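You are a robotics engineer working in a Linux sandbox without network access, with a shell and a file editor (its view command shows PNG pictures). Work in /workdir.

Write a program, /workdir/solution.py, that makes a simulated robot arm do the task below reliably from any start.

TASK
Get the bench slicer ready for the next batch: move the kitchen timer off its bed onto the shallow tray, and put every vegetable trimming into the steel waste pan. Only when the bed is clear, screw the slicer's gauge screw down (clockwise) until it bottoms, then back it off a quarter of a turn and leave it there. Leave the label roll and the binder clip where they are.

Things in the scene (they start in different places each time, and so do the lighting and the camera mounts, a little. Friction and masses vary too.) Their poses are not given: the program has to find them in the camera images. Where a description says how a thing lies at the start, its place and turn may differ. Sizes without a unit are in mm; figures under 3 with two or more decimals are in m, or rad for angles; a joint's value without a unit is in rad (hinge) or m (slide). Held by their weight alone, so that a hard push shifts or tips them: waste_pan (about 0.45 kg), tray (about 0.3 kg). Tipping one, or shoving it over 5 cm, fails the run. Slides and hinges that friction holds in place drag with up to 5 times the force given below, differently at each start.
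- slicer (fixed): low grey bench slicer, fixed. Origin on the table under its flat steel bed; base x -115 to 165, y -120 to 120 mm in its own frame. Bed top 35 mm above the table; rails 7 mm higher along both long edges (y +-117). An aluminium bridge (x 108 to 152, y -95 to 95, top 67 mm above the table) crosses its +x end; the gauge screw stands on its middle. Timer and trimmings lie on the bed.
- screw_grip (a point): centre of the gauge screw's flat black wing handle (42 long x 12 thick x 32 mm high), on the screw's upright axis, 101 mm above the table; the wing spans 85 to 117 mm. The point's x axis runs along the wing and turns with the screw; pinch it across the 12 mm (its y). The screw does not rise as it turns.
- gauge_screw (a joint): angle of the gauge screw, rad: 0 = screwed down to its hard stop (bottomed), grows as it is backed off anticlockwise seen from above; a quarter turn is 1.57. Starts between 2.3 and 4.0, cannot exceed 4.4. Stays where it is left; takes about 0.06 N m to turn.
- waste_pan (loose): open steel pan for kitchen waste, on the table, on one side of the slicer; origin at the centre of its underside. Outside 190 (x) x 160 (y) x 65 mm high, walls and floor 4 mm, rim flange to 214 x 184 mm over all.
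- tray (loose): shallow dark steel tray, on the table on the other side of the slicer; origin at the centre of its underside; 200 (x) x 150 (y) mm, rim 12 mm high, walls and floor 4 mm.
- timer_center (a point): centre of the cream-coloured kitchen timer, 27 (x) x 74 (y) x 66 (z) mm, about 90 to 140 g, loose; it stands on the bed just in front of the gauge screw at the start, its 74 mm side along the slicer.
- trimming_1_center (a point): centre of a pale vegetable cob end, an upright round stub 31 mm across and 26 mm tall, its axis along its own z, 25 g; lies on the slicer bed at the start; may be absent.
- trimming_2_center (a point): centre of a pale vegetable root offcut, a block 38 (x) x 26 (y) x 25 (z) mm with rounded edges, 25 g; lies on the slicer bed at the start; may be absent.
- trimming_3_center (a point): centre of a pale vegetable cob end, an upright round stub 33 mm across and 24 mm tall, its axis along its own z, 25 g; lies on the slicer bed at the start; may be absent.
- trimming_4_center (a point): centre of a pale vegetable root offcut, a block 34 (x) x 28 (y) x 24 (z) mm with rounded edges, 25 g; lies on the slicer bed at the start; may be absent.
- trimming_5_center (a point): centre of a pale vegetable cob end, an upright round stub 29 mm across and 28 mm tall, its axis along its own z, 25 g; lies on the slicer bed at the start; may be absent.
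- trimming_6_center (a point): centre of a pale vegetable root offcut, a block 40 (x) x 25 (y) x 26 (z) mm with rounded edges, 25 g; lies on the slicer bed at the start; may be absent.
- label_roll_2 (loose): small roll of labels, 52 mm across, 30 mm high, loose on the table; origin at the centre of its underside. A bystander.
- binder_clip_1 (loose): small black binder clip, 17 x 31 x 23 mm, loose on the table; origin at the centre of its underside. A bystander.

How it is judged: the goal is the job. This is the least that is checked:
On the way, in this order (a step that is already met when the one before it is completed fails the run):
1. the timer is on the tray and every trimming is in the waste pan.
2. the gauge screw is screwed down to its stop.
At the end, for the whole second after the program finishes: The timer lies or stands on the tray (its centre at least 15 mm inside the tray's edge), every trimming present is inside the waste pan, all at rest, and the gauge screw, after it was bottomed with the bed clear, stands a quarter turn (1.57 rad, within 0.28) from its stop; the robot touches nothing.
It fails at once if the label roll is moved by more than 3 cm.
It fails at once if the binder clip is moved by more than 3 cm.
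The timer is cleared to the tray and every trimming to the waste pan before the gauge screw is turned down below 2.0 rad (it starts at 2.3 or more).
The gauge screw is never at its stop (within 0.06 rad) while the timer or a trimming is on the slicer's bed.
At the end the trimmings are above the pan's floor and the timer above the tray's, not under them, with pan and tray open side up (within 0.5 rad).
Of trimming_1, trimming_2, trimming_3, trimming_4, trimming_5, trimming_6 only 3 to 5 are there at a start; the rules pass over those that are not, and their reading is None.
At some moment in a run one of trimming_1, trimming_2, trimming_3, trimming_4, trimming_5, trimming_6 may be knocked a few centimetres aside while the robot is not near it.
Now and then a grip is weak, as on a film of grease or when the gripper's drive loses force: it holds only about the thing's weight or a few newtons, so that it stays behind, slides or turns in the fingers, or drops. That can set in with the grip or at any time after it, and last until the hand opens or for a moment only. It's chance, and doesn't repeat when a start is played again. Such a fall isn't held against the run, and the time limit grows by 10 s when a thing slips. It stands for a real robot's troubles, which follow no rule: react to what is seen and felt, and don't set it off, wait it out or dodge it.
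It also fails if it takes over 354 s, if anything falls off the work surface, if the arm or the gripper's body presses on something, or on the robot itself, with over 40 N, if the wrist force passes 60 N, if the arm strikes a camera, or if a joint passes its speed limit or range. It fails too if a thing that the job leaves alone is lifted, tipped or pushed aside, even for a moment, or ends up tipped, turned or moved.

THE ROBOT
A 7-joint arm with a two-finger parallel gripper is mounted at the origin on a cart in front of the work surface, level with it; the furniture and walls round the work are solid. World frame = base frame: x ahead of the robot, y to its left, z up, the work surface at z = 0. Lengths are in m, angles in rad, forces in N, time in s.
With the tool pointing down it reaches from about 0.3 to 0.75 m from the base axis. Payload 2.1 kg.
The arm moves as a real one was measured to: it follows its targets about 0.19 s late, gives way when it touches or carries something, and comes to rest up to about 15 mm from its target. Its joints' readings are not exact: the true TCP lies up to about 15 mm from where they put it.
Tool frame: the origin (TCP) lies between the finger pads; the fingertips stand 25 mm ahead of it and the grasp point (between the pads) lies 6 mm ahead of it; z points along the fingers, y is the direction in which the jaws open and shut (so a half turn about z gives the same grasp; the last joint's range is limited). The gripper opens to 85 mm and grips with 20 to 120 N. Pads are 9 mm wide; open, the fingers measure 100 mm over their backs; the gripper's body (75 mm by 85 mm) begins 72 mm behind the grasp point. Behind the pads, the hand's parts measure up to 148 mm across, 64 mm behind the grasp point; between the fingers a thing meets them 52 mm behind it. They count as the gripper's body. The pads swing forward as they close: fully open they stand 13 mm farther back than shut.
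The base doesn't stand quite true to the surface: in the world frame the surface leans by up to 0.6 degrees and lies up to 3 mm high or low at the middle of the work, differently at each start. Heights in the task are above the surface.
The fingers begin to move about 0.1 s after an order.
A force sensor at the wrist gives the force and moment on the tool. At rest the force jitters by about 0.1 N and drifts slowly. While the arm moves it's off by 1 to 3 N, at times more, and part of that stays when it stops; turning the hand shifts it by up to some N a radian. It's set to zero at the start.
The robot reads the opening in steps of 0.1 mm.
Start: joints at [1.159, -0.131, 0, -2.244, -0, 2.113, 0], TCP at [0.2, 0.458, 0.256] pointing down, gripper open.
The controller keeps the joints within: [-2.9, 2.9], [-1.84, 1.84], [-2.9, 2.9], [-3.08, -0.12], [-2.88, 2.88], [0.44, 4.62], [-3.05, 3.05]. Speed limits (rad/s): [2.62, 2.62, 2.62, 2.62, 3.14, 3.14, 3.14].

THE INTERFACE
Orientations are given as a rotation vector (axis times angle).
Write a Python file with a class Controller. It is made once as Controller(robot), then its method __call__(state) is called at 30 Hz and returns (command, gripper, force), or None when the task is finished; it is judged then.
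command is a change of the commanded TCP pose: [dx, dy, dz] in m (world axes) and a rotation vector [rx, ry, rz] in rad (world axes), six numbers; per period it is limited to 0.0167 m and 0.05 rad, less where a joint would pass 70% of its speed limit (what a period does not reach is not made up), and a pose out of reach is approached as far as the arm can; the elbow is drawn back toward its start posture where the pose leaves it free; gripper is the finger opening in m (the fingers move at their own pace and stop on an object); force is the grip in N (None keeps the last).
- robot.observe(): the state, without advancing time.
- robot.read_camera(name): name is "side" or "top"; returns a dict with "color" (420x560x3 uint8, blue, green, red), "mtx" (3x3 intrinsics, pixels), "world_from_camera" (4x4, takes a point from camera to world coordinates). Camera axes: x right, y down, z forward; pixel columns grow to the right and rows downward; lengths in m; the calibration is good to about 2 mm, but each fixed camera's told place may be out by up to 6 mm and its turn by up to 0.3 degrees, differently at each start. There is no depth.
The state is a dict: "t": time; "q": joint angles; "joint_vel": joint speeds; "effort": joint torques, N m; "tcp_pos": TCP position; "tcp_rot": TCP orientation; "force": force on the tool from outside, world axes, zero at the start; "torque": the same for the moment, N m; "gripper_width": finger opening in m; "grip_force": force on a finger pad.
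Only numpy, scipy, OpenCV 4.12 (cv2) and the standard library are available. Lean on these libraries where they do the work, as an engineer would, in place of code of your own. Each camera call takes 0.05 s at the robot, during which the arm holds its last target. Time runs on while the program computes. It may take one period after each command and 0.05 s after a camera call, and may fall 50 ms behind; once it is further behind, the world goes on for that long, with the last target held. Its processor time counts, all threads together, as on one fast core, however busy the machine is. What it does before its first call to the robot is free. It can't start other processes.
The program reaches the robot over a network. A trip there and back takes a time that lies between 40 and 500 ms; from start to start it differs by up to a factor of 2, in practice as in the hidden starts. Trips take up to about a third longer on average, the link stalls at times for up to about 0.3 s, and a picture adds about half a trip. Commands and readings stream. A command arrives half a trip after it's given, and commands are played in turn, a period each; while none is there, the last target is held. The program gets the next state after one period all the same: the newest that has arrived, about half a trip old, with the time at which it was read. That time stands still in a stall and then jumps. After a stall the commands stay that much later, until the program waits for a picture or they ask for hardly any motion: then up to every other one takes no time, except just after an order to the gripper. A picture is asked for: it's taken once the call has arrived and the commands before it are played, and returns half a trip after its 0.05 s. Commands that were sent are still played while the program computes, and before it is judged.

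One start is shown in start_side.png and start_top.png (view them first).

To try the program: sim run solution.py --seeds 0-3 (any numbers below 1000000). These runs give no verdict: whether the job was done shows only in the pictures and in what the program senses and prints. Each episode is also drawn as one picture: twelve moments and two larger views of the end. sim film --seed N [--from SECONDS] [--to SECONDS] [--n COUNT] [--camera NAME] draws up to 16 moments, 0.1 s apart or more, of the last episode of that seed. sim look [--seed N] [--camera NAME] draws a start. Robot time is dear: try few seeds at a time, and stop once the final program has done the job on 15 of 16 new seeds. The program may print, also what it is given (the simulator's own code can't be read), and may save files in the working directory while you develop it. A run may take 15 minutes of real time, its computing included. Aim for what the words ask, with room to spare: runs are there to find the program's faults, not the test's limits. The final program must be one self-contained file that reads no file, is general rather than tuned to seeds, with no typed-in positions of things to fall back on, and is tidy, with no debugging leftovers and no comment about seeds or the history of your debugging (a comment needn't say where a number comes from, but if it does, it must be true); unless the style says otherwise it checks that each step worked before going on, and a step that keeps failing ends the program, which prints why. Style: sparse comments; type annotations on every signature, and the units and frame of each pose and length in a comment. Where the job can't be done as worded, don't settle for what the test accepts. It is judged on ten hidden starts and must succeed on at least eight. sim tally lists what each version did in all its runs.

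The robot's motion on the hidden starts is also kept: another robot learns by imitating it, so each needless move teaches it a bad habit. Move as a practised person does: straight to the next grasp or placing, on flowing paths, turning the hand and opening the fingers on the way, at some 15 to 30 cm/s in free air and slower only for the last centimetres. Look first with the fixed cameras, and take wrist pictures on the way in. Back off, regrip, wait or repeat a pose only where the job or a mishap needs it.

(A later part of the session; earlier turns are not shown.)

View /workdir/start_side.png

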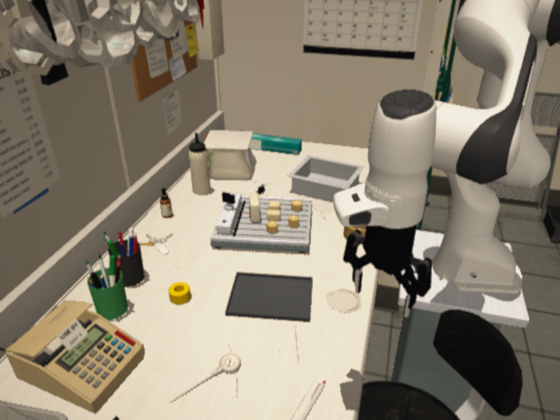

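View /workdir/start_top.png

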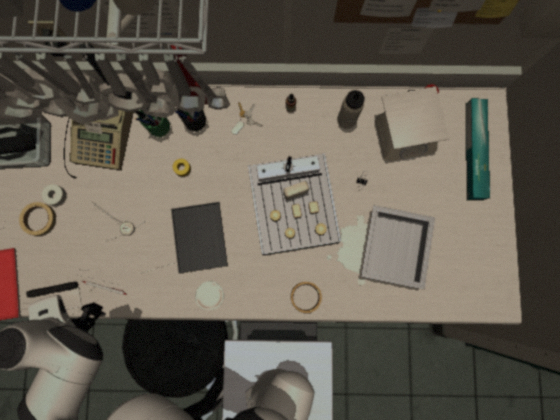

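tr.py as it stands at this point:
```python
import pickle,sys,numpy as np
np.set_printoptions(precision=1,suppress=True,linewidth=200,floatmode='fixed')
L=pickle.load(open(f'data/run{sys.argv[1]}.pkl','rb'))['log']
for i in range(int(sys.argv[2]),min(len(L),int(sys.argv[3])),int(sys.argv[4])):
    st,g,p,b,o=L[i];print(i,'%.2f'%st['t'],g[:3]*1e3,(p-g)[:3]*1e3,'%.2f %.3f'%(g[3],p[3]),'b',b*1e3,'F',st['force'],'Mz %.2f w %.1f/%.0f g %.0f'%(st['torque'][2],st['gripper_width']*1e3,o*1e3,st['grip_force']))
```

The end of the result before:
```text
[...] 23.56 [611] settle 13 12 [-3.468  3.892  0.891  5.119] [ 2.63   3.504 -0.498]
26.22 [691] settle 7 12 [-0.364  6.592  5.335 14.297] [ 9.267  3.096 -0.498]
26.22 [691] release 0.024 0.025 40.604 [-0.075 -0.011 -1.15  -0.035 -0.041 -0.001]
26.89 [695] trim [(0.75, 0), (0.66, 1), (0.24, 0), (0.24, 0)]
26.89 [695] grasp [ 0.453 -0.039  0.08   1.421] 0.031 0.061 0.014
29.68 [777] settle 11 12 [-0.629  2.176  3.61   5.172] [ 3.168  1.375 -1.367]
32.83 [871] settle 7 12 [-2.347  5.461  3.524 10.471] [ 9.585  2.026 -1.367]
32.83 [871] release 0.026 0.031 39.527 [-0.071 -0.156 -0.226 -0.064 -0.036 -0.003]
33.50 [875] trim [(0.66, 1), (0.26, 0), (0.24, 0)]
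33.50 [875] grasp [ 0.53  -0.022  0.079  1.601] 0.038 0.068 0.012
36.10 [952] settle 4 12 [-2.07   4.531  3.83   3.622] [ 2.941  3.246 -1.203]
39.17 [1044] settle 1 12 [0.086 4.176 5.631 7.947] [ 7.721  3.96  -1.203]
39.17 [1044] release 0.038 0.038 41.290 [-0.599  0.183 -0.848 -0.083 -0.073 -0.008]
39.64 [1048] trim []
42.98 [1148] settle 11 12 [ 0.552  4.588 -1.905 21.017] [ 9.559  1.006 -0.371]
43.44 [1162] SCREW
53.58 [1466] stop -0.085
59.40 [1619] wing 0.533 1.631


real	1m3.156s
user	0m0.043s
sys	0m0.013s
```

View /workdir/pics/film_18_0.png

```bash
cd /workdir; python3 tr.py 0 195 395 5; echo; python3 tr.py 0 1140 1400 7;python3 tr.py 0 1400 1570 4
```

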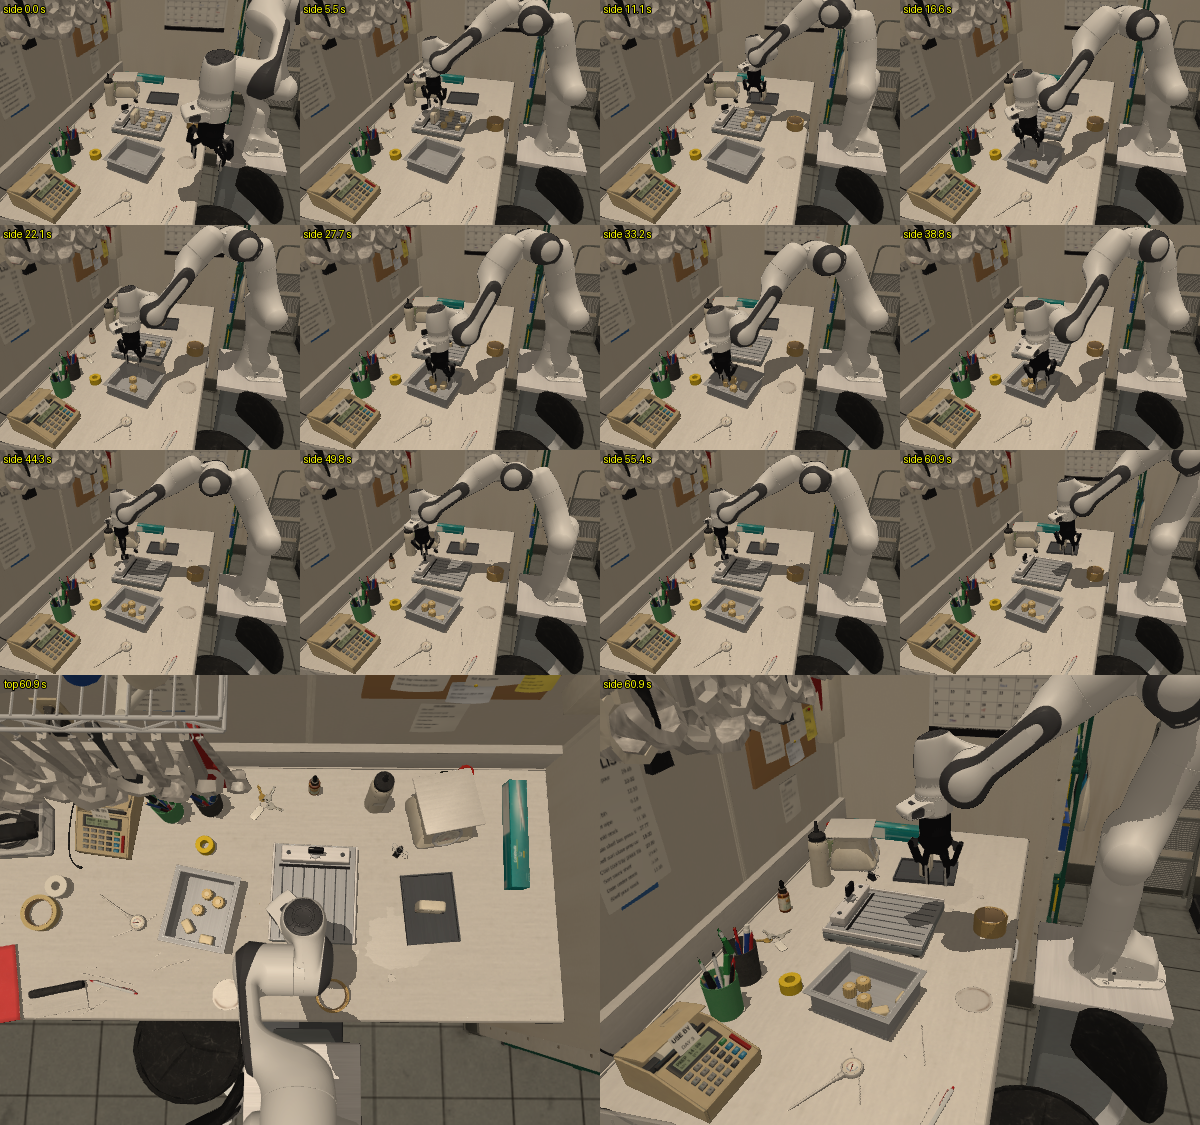

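```text
195 8.33 [ 526.2 -355.3   91.4] [14.0 65.6 36.5] 1.48 1.480 b [ 6.7 -0.6  3.7] F [-0.1 -1.3 -0.3] Mz 0.01 w 25.0/0 g 51
200 8.51 [ 526.2 -355.3   79.6] [ 3.4 23.1 39.0] 1.48 1.479 b [ 6.7 -0.6  3.7] F [-0.7  0.3 -0.5] Mz -0.01 w 25.0/0 g 51
205 8.66 [ 526.2 -355.3   74.8] [-4.5  1.8 29.9] 1.48 1.477 b [ 6.7 -0.6  3.7] F [-0.6 -2.6 -1.5] Mz -0.00 w 25.0/0 g 51
210 8.82 [ 526.2 -355.3   74.5] [-5.5 -0.1 12.8] 1.48 1.480 b [10.2 -0.2  3.7] F [-0.3 -0.1 -2.0] Mz 0.00 w 25.0/0 g 51
215 9.00 [ 526.2 -355.3   74.5] [-1.6  3.9  4.3] 1.48 1.488 b [10.4 -1.6  3.7] F [ 0.2 -0.2 -0.4] Mz -0.02 w 25.0/41 g 51
220 9.62 [ 526.2 -355.3   76.3] [4.0 3.6 2.4] 1.48 1.487 b [10.4 -1.6  3.7] F [-0.2 -0.0  0.0] Mz -0.01 w 41.0/41 g 0
225 9.80 [ 526.2 -355.3   93.1] [  4.2   3.9 -14.4] 1.48 1.488 b [10.4 -1.6  3.7] F [-0.2  0.2 -0.1] Mz 0.00 w 41.0/41 g 0
230 9.95 [ 526.3 -350.4  118.5] [  4.8  -0.8 -39.6] 1.48 1.488 b [ 7.6 -4.0  1.6] F [-0.3  0.2 -0.0] Mz 0.02 w 41.0/61 g 0
235 10.12 [ 526.7 -321.7  127.7] [  8.6 -31.9 -44.3] 1.48 1.488 b [ 4.5 -4.3  1.6] F [ 0.0  0.5 -1.2] Mz 0.00 w 43.5/61 g 0
240 10.30 [ 527.4 -278.4  127.4] [ 11.1 -77.4 -26.6] 1.48 1.492 b [ 0.6 -2.3  1.6] F [-0.6 -0.8 -0.1] Mz 0.02 w 61.0/61 g 0
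245 10.47 [ 528.1 -233.6  126.7] [  12.8 -109.8   -6.5] 1.48 1.491 b [-0.9 -2.4  1.6] F [ 0.8 -1.3  1.2] Mz 0.01 w 61.0/61 g 0
250 10.62 [ 528.8 -188.8  125.9] [   9.6 -119.1   -0.8] 1.48 1.491 b [-0.9 -2.4  1.6] F [ 0.2 -1.8  0.3] Mz 0.00 w 61.0/61 g 0
255 10.79 [ 529.5 -144.0  125.1] [   6.5 -111.0   -1.4] 1.48 1.495 b [-0.9 -2.4  1.6] F [-1.7 -1.3  0.4] Mz -0.01 w 61.0/61 g 0
260 10.94 [ 530.2 -102.0  123.0] [   5.1 -110.2   -0.7] 1.48 1.496 b [-0.9 -2.4  1.6] F [ 0.4 -0.6 -0.4] Mz 0.00 w 61.0/61 g 0
265 11.12 [530.5 -82.5 110.7] [  3.9 -79.8  10.6] 1.48 1.496 b [-0.9 -2.4  1.6] F [-0.8 -0.5  0.2] Mz 0.01 w 61.0/61 g 0
270 11.28 [530.5 -81.3  96.1] [  3.4 -38.8  24.7] 1.48 1.497 b [-0.9 -2.4  1.6] F [-0.7  0.3  0.5] Mz -0.01 w 61.0/61 g 0
275 11.47 [530.5 -81.3  85.4] [ 2.2 -3.2 29.7] 1.48 1.499 b [-0.9 -2.4  1.6] F [ 0.2  1.3 -0.8] Mz 0.01 w 61.0/61 g 0
280 11.63 [530.5 -81.3  80.4] [-2.2  3.4 24.1] 1.48 1.498 b [-0.2 -3.7  1.6] F [-0.6 -0.3  0.9] Mz 0.00 w 61.0/61 g 0
285 11.78 [530.5 -81.3  80.1] [-3.8  3.2 14.3] 1.48 1.497 b [ 1.7 -5.0  1.6] F [ 0.1 -0.4  0.2] Mz -0.00 w 61.0/61 g 0
290 11.96 [530.5 -81.3  80.1] [-3.8  2.9  4.7] 1.48 1.496 b [ 2.5 -5.3  1.6] F [ 0.4  0.0 -0.3] Mz -0.00 w 61.0/61 g 0
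295 12.13 [530.5 -81.3  80.1] [-4.0  1.4  1.1] 1.48 1.493 b [ 2.6 -5.2  1.6] F [-0.2 -0.0 -0.4] Mz -0.00 w 61.0/0 g 0
300 12.28 [530.5 -81.3  80.1] [-3.8  0.6  1.2] 1.48 1.492 b [ 2.6 -5.2  1.6] F [-0.2  0.1 -0.0] Mz 0.00 w 61.0/0 g 0
305 12.46 [530.5 -81.3  80.2] [-3.4  0.3  1.5] 1.48 1.491 b [ 2.6 -5.2  1.6] F [-0.3  0.3  0.0] Mz 0.01 w 36.3/0 g 0
310 12.63 [530.5 -81.3  86.3] [-2.1 -0.2 -3.6] 1.48 1.491 b [ 2.6 -5.2  1.6] F [-0.4  0.3  0.1] Mz -0.01 w 27.9/0 g 39
315 12.79 [530.2 -74.3 110.0] [ -1.9  -7.5 -27.6] 1.48 1.491 b [ 2.6 -5.2  1.6] F [-0.2  0.4 -0.3] Mz 0.00 w 27.9/0 g 39
320 12.95 [528.6 -42.8 128.5] [ -0.2 -39.2 -46.0] 1.48 1.490 b [ 2.6 -5.2  1.6] F [-0.6  0.1 -0.4] Mz -0.01 w 27.9/0 g 39
325 13.13 [526.5   1.7 131.5] [  6.9 -83.6 -41.1] 1.48 1.492 b [ 2.6 -5.2  1.6] F [-0.2 -0.8 -0.8] Mz 0.00 w 27.9/0 g 39
330 13.29 [524.3  47.0 132.4] [  11.8 -115.3  -22.3] 1.48 1.492 b [ 2.6 -5.2  1.6] F [-0.0 -1.7 -0.8] Mz -0.00 w 27.9/0 g 39
335 13.47 [522.1  92.3 133.4] [  16.7 -116.9   -5.3] 1.48 1.493 b [ 2.6 -5.2  1.6] F [-0.5 -0.1  1.4] Mz 0.01 w 27.9/0 g 39
340 13.62 [519.9 137.6 134.4] [  16.4 -115.6   -3.4] 1.48 1.496 b [ 2.6 -5.2  1.6] F [-0.6  0.9 -1.0] Mz 0.00 w 27.9/0 g 39
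345 13.77 [517.8 181.8 135.0] [  13.7 -117.0   -4.7] 1.48 1.498 b [ 2.6 -5.2  1.6] F [-0.4  0.0  1.0] Mz 0.02 w 27.9/0 g 39
350 13.95 [515.7 223.9 132.7] [   8.2 -111.1   -1.6] 1.48 1.497 b [ 2.6 -5.2  1.6] F [-1.3 -0.3 -0.1] Mz 0.01 w 27.9/0 g 39
355 14.12 [513.8 264.1 118.6] [   3.8 -106.2   16.3] 1.48 1.497 b [ 2.6 -5.2  1.6] F [-0.4  0.3  0.1] Mz 0.00 w 27.9/0 g 39
360 14.29 [512.1 298.6  96.9] [  1.9 -98.6  40.2] 1.48 1.498 b [ 2.6 -5.2  1.6] F [-0.0  0.6  0.6] Mz 0.01 w 27.9/0 g 39
365 14.44 [511.5 310.9  74.5] [ -0.1 -75.1  57.9] 1.48 1.497 b [ 2.6 -5.2  1.6] F [-0.1  0.5 -0.6] Mz -0.00 w 27.9/0 g 39
370 14.60 [511.5 311.2  61.1] [ -4.9 -41.2  56.1] 1.48 1.497 b [ 2.6 -5.2  1.6] F [-0.3  0.9  0.4] Mz -0.00 w 27.9/0 g 39
375 14.78 [511.5 311.2  54.8] [ -9.2 -11.4  36.7] 1.48 1.499 b [ 2.6 -5.2  1.6] F [-0.4  1.5  0.6] Mz 0.01 w 27.9/0 g 39
380 14.96 [511.5 311.2  54.1] [-8.8 -5.0 13.8] 1.48 1.498 b [ 7.1 -2.9  1.6] F [-0.6  0.4 -0.4] Mz -0.00 w 27.9/0 g 39
385 15.13 [511.5 311.2  54.1] [-5.9 -8.2  1.7] 1.48 1.490 b [ 8.6 -1.1  1.6] F [-0.6  0.1 -0.7] Mz 0.01 w 27.9/44 g 39
390 15.72 [511.5 311.2  55.9] [ 3.5 -3.5  0.5] 1.48 1.493 b [ 8.6 -1.1  1.6] F [-0.1 -0.0  0.0] Mz 0.02 w 43.9/44 g 0

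1140 42.71 [669.4 -28.8 130.1] [-9.5  0.9  3.1] 0.77 0.795 b [ 6.5  2.2 -1.0] F [ 0.2 -0.5  0.4] Mz 0.00 w 40.0/40 g 0
1147 42.94 [669.4 -28.8 130.1] [-3.6  3.7 -1.8] 0.77 0.793 b [ 9.8  1.2 -0.7] F [ 0.1  0.5 -0.4] Mz 0.01 w 40.0/40 g 0
1154 43.17 [669.4 -28.8 130.1] [ 0.7  2.7 -1.6] 0.77 0.790 b [ 9.6  1.0 -0.4] F [0.4 0.3 0.1] Mz -0.01 w 40.0/0 g 0
1161 43.41 [669.4 -28.8 130.1] [ 4.0  1.9 -1.0] 0.77 0.788 b [ 9.6  1.0 -0.4] F [ 4.8 -5.5 -0.6] Mz 0.05 w 20.3/0 g 5
1168 43.64 [669.4 -28.8 130.1] [ 7.2 -1.4 -0.5] 0.70 0.788 b [ 9.6  1.0 -0.4] F [-1.5 -0.9  3.9] Mz 0.03 w 8.5/0 g 82
1175 43.88 [669.4 -28.8 130.1] [ 7.3 -1.4 -0.5] 0.42 0.783 b [ 9.6  1.0 -0.4] F [-3.2 -1.1  4.8] Mz 0.09 w 8.5/0 g 82
1182 44.11 [669.4 -28.8 130.1] [ 7.4 -1.7 -0.4] 0.12 0.658 b [ 9.6  1.0 -0.4] F [ 2.7 -2.9 -0.8] Mz 0.12 w 8.5/0 g 82
1189 44.35 [669.4 -28.8 130.1] [ 8.0 -2.7 -0.4] -0.18 0.467 b [ 9.6  1.0 -0.4] F [ 2.1 -1.0 -1.6] Mz 0.11 w 8.5/0 g 82
1196 44.58 [669.4 -28.8 130.1] [ 8.5 -3.9 -0.4] -0.49 0.183 b [ 9.6  1.0 -0.4] F [ 3.4 -2.2 -0.7] Mz 0.12 w 8.5/0 g 82
1203 44.81 [669.4 -28.8 130.1] [ 8.7 -5.4 -0.4] -0.79 -0.109 b [ 9.6  1.0 -0.4] F [ 2.1 -2.4 -1.0] Mz 0.13 w 8.5/0 g 82
1210 45.05 [669.4 -28.8 130.1] [ 8.5 -7.0 -0.4] -1.08 -0.425 b [ 9.6  1.0 -0.4] F [-1.9 -4.3  1.3] Mz 0.13 w 8.5/0 g 82
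1217 45.27 [669.4 -28.8 130.1] [ 7.9 -8.3 -0.4] -1.18 -0.708 b [ 9.6  1.0 -0.4] F [-3.2 -3.5  1.1] Mz 0.15 w 8.5/0 g 82
1224 45.51 [669.4 -28.8 130.1] [ 6.8 -9.4 -0.4] -1.19 -1.005 b [ 9.6  1.0 -0.4] F [-4.3 -4.9  0.9] Mz 0.14 w 8.5/0 g 82
1231 45.74 [669.4 -28.8 130.1] [ 6.2 -9.6 -0.5] -1.19 -1.138 b [ 9.6  1.0 -0.4] F [-5.7 -5.4  3.1] Mz 0.14 w 8.5/65 g 83
1238 45.98 [669.4 -28.8 130.1] [ 6.1 -9.8 -0.6] -1.19 -1.161 b [ 9.6  1.0 -0.4] F [-5.8 -4.7  4.3] Mz 0.12 w 8.5/65 g 83
1245 46.21 [669.4 -28.8 130.1] [ 5.5 -4.6 -2.7] -1.16 -1.168 b [ 9.6  1.0 -0.4] F [ 0.5 -1.1  0.4] Mz -0.00 w 30.7/65 g 0
1252 46.44 [669.4 -28.8 130.1] [ 5.5  3.8 -4.1] -0.92 -1.169 b [ 9.6  1.0 -0.4] F [ 0.3 -0.5  0.0] Mz -0.01 w 64.5/65 g 0
1259 46.67 [669.4 -28.8 130.1] [ 5.7  2.4 -4.5] -0.62 -1.153 b [ 9.6  1.0 -0.4] F [-0.0 -0.6 -0.2] Mz -0.00 w 65.0/65 g 0
1266 46.88 [669.4 -28.8 130.1] [ 6.0  2.9 -5.4] -0.31 -0.991 b [ 9.6  1.0 -0.4] F [ 0.5  0.3 -0.0] Mz -0.00 w 65.0/65 g 0
1273 47.14 [669.4 -28.8 130.1] [ 6.4  2.3 -6.3] -0.01 -0.673 b [ 9.6  1.0 -0.4] F [ 0.2 -0.8  0.7] Mz -0.00 w 65.0/65 g 0
1280 47.38 [669.4 -28.8 130.1] [ 6.7  2.0 -6.5] 0.30 -0.370 b [ 9.6  1.0 -0.4] F [ 0.9 -0.3  0.4] Mz -0.02 w 65.0/65 g 0
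1287 47.61 [669.4 -28.8 130.1] [ 6.9  2.4 -6.3] 0.60 -0.065 b [ 9.6  1.0 -0.4] F [-0.3 -0.5 -0.4] Mz 0.01 w 65.0/65 g 0
1294 47.85 [669.4 -28.8 130.1] [ 7.2  2.6 -5.6] 0.91 0.252 b [ 9.6  1.0 -0.4] F [ 1.0 -0.3  0.0] Mz -0.01 w 65.0/65 g 0
1301 48.07 [669.4 -28.8 130.1] [ 7.6  2.7 -4.6] 1.21 0.535 b [ 9.6  1.0 -0.4] F [ 0.5  0.1 -0.3] Mz -0.01 w 65.0/65 g 0
1308 48.30 [669.4 -28.8 130.1] [ 8.2  2.8 -3.3] 1.52 0.841 b [ 9.6  1.0 -0.4] F [ 0.1 -0.1  0.2] Mz -0.00 w 65.0/65 g 0
1315 48.55 [669.4 -28.8 130.1] [ 9.0  2.8 -1.6] 1.82 1.168 b [ 9.6  1.0 -0.4] F [-0.7  0.4  0.5] Mz 0.01 w 65.0/65 g 0
1322 48.78 [669.4 -28.8 130.1] [ 9.5  2.8 -0.4] 1.95 1.473 b [ 9.6  1.0 -0.4] F [-0.7  0.4 -0.6] Mz -0.00 w 65.0/65 g 0
1329 49.00 [669.4 -28.8 130.1] [ 9.7  2.9 -0.7] 1.96 1.749 b [ 9.6  1.0 -0.4] F [ 0.4 -1.2  0.5] Mz 0.00 w 65.0/0 g 0
1336 49.24 [669.4 -28.8 130.1] [ 9.6  2.7 -1.1] 1.96 1.917 b [ 9.6  1.0 -0.4] F [-0.4  0.3  0.1] Mz 0.01 w 65.0/0 g 0
1343 49.48 [669.4 -28.8 130.1] [ 9.6  2.7 -1.1] 1.96 1.947 b [ 9.6  1.0 -0.4] F [-0.3 -0.1 -0.2] Mz 0.00 w 37.9/0 g 0
1350 49.68 [669.4 -28.8 130.1] [ 1.8 -0.6 -0.3] 1.94 1.952 b [ 9.6  1.0 -0.4] F [-5.0 -0.4  0.0] Mz 0.07 w 8.6/0 g 81
1357 49.93 [669.4 -28.8 130.1] [ 1.7 -0.5 -0.4] 1.74 1.957 b [ 9.6  1.0 -0.4] F [-4.6 -0.4  3.9] Mz 0.04 w 8.6/0 g 82
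1364 50.18 [669.4 -28.8 130.1] [ 1.7 -0.5 -0.3] 1.44 1.948 b [ 9.6  1.0 -0.4] F [-4.4 -0.2  4.0] Mz 0.09 w 8.6/0 g 82
1371 50.41 [669.4 -28.8 130.1] [ 2.5 -0.2 -0.3] 1.14 1.792 b [ 9.6  1.0 -0.4] F [-3.6 -0.3  4.1] Mz 0.09 w 8.6/0 g 82
1378 50.64 [669.4 -28.8 130.1] [ 4.0  0.1 -0.3] 0.84 1.513 b [ 9.6  1.0 -0.4] F [-3.8  0.2  3.3] Mz 0.10 w 8.6/0 g 82
1385 50.88 [669.4 -28.8 130.1] [ 5.5 -0.1 -0.3] 0.54 1.215 b [ 9.6  1.0 -0.4] F [-3.1  0.6  3.4] Mz 0.09 w 8.6/0 g 81
1392 51.10 [669.4 -28.8 130.1] [ 6.8 -0.7 -0.1] 0.24 0.930 b [ 9.6  1.0 -0.4] F [-0.4 -0.6 -1.2] Mz 0.11 w 8.6/0 g 81
1399 51.34 [669.4 -28.8 130.1] [ 8.0 -1.7 -0.1] 0.09 0.623 b [ 9.6  1.0 -0.4] F [ 1.0 -1.1 -0.8] Mz 0.10 w 8.6/0 g 80
1400 51.36 [669.4 -28.8 130.1] [ 8.1 -1.8 -0.1] 0.08 0.602 b [ 9.6  1.0 -0.4] F [ 1.2 -1.3 -1.0] Mz 0.12 w 8.6/0 g 80
1404 51.51 [669.4 -28.8 130.1] [ 8.6 -2.6 -0.1] 0.06 0.409 b [ 9.6  1.0 -0.4] F [ 1.4 -1.6 -1.4] Mz 0.11 w 8.6/0 g 80
1408 51.65 [669.4 -28.8 130.1] [ 9.0 -3.4 -0.1] 0.04 0.251 b [ 9.6  1.0 -0.4] F [ 1.0 -2.1 -1.4] Mz 0.10 w 8.6/0 g 80
1412 51.77 [669.4 -28.8 130.1] [ 9.1 -3.8 -0.1] 0.02 0.168 b [ 9.6  1.0 -0.4] F [ 0.8 -2.3 -1.0] Mz 0.10 w 8.6/0 g 80
1416 51.92 [669.4 -28.8 130.1] [ 9.2 -4.1 -0.1] 0.00 0.115 b [ 9.6  1.0 -0.4] F [ 0.8 -2.4 -1.4] Mz 0.10 w 8.6/0 g 80
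1420 52.04 [669.4 -28.8 130.1] [ 9.2 -4.2 -0.1] -0.02 0.088 b [ 9.6  1.0 -0.4] F [ 0.8 -2.9 -1.3] Mz 0.11 w 8.6/0 g 80
1424 52.17 [669.4 -28.8 130.1] [ 9.2 -4.3 -0.1] -0.04 0.066 b [ 9.6  1.0 -0.4] F [ 1.1 -3.2 -1.4] Mz 0.11 w 8.6/0 g 80
1428 52.31 [669.4 -28.8 130.1] [ 9.2 -4.4 -0.1] -0.06 0.043 b [ 9.6  1.0 -0.4] F [ 0.7 -3.9 -1.4] Mz 0.11 w 8.6/0 g 80
1432 52.44 [669.4 -28.8 130.1] [ 9.2 -4.5 -0.1] -0.08 0.023 b [ 9.6  1.0 -0.4] F [ 0.9 -3.8 -0.9] Mz 0.11 w 8.6/0 g 80
1436 52.58 [669.4 -28.8 130.1] [ 9.3 -4.7 -0.1] -0.10 0.002 b [ 9.6  1.0 -0.4] F [ 0.7 -3.6 -1.2] Mz 0.13 w 8.6/0 g 80
1440 52.71 [669.4 -28.8 130.1] [ 9.3 -4.8 -0.1] -0.12 -0.019 b [ 9.6  1.0 -0.4] F [ 1.0 -3.3 -1.4] Mz 0.12 w 8.6/0 g 80
1444 52.84 [669.4 -28.8 130.1] [ 9.3 -4.9 -0.1] -0.14 -0.040 b [ 9.6  1.0 -0.4] F [ 1.0 -3.1 -1.2] Mz 0.10 w 8.6/0 g 80
1448 52.98 [669.4 -28.8 130.1] [ 9.3 -5.0 -0.1] -0.16 -0.061 b [ 9.6  1.0 -0.4] F [ 0.7 -3.5 -1.1] Mz 0.12 w 8.6/0 g 80
1452 53.11 [669.4 -28.8 130.1] [ 9.3 -5.1 -0.1] -0.18 -0.079 b [ 9.6  1.0 -0.4] F [ 0.4 -2.9 -0.9] Mz 0.26 w 8.6/0 g 81
1456 53.24 [669.4 -28.8 130.1] [ 9.3 -5.1 -0.1] -0.20 -0.094 b [ 9.6  1.0 -0.4] F [ 0.7 -3.3 -1.0] Mz 0.46 w 8.6/0 g 82
1460 53.38 [669.4 -28.8 130.1] [ 9.3 -5.1 -0.2] -0.22 -0.107 b [ 9.6  1.0 -0.4] F [ 0.3 -3.2 -0.4] Mz 0.63 w 8.6/0 g 84
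1464 53.51 [669.4 -28.8 130.1] [ 9.3 -5.1 -0.2] -0.24 -0.121 b [ 9.6  1.0 -0.4] F [-0.0 -3.5  1.1] Mz 0.80 w 8.6/0 g 87
1468 53.64 [669.4 -28.8 130.1] [ 9.3 -5.1 -0.2] -0.26 -0.135 b [ 9.6  1.0 -0.4] F [-0.5 -3.5  2.1] Mz 0.95 w 8.6/0 g 89
1472 53.76 [669.4 -28.8 130.1] [ 9.3 -5.1 -0.2] -0.27 -0.147 b [ 9.6  1.0 -0.4] F [-0.9 -3.6  2.4] Mz 1.10 w 8.6/0 g 92
1476 53.90 [669.4 -28.8 130.1] [ 9.3 -5.2 -0.2] -0.27 -0.162 b [ 9.6  1.0 -0.4] F [-1.3 -3.8  3.1] Mz 1.26 w 8.6/0 g 95
1480 54.04 [669.4 -28.8 130.1] [ 9.3 -5.2 -0.2] -0.27 -0.177 b [ 9.6  1.0 -0.4] F [-1.5 -3.7  3.1] Mz 1.40 w 8.6/0 g 98
1484 54.17 [669.4 -28.8 130.1] [ 9.3 -5.2 -0.2] -0.26 -0.188 b [ 9.6  1.0 -0.4] F [-1.3 -3.6  3.1] Mz 1.54 w 8.6/0 g 101
1488 54.31 [669.4 -28.8 130.1] [ 9.3 -5.2 -0.2] -0.17 -0.193 b [ 9.6  1.0 -0.4] F [-1.2 -3.9  3.3] Mz 1.60 w 8.6/0 g 103
1492 54.44 [669.4 -28.8 130.1] [ 9.3 -5.2 -0.2] -0.02 -0.195 b [ 9.6  1.0 -0.4] F [-1.0 -3.7  3.1] Mz 1.62 w 8.6/0 g 103
1496 54.58 [669.4 -28.8 130.1] [ 9.4 -5.2 -0.2] 0.16 -0.193 b [ 9.6  1.0 -0.4] F [-1.2 -3.8  3.1] Mz 1.56 w 8.6/0 g 103
1500 54.70 [669.4 -28.8 130.1] [ 9.4 -5.1 -0.2] 0.33 -0.176 b [ 9.6  1.0 -0.4] F [-1.3 -4.2  3.2] Mz 1.36 w 8.6/0 g 98
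1504 54.84 [669.4 -28.8 130.1] [ 9.4 -5.1 -0.3] 0.50 -0.094 b [ 9.6  1.0 -0.4] F [-1.0 -4.3  2.4] Mz 0.36 w 8.6/0 g 83
1508 54.96 [669.4 -28.8 130.1] [ 9.4 -4.9 -0.3] 0.67 0.005 b [ 9.6  1.0 -0.4] F [-1.7 -2.9  3.0] Mz -0.09 w 8.6/0 g 80
1512 55.11 [669.4 -28.8 130.1] [ 9.4 -4.0 -0.2] 0.84 0.175 b [ 9.6  1.0 -0.4] F [-3.7 -3.2  4.4] Mz -0.10 w 8.6/0 g 80
1516 55.25 [669.4 -28.8 130.1] [ 9.2 -3.2 -0.2] 1.01 0.351 b [ 9.6  1.0 -0.4] F [-5.9 -1.8  5.1] Mz -0.09 w 8.6/0 g 80
1520 55.38 [669.4 -28.8 130.1] [ 8.9 -2.4 -0.2] 1.18 0.511 b [ 9.6  1.0 -0.4] F [-5.2 -1.9  4.8] Mz -0.11 w 8.6/0 g 80
1524 55.52 [669.4 -28.8 130.1] [ 8.3 -1.7 -0.2] 1.35 0.692 b [ 9.6  1.0 -0.4] F [-5.2 -1.7  4.5] Mz -0.10 w 8.6/0 g 80
1528 55.64 [669.4 -28.8 130.1] [ 7.7 -1.1 -0.2] 1.48 0.853 b [ 9.6  1.0 -0.4] F [-6.2 -1.5  4.0] Mz -0.11 w 8.6/0 g 80
1532 55.78 [669.4 -28.8 130.1] [ 6.9 -0.6 -0.2] 1.53 1.035 b [ 9.6  1.0 -0.4] F [-6.7 -0.5  3.6] Mz -0.12 w 8.6/0 g 80
1536 55.91 [669.4 -28.8 130.1] [ 6.1 -0.2 -0.2] 1.53 1.195 b [ 9.6  1.0 -0.4] F [-6.3 -0.7  3.8] Mz -0.11 w 8.6/0 g 81
1540 56.04 [669.4 -28.8 130.1] [ 5.2 -0.0 -0.2] 1.53 1.352 b [ 9.6  1.0 -0.4] F [-6.5 -0.8  4.4] Mz -0.12 w 8.6/0 g 81
1544 56.17 [669.4 -28.8 130.1] [ 4.7  0.0 -0.2] 1.53 1.453 b [ 9.6  1.0 -0.4] F [-7.6 -0.4  4.4] Mz -0.09 w 8.6/0 g 81
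1548 56.30 [669.4 -28.8 130.1] [ 4.5  0.0 -0.3] 1.53 1.493 b [ 9.6  1.0 -0.4] F [-7.9 -0.7  4.7] Mz -0.10 w 8.6/0 g 81
1552 56.44 [669.4 -28.8 130.1] [ 4.4  0.0 -0.3] 1.53 1.508 b [ 9.6  1.0 -0.4] F [-7.8 -0.4  5.4] Mz -0.09 w 8.6/0 g 81
1556 56.58 [669.4 -28.8 130.1] [ 4.3  0.0 -0.3] 1.53 1.513 b [ 9.6  1.0 -0.4] F [-7.7 -0.5  5.5] Mz -0.10 w 8.6/40 g 81
1560 56.72 [669.4 -28.8 130.1] [ 4.3  0.0 -0.3] 1.53 1.516 b [ 9.6  1.0 -0.4] F [-7.8 -0.4  5.2] Mz -0.09 w 8.6/40 g 81
1564 56.83 [669.4 -28.8 130.9] [ 4.3  0.0 -1.1] 1.53 1.517 b [ 9.6  1.0 -0.4] F [-8.0 -0.2  5.6] Mz -0.12 w 8.6/40 g 81
1568 56.95 [669.4 -28.8 139.9] [  4.1   0.2 -10.6] 1.53 1.521 b [ 9.6  1.0 -0.4] F [-0.1  0.1  0.2] Mz 0.00 w 20.7/40 g 0
```

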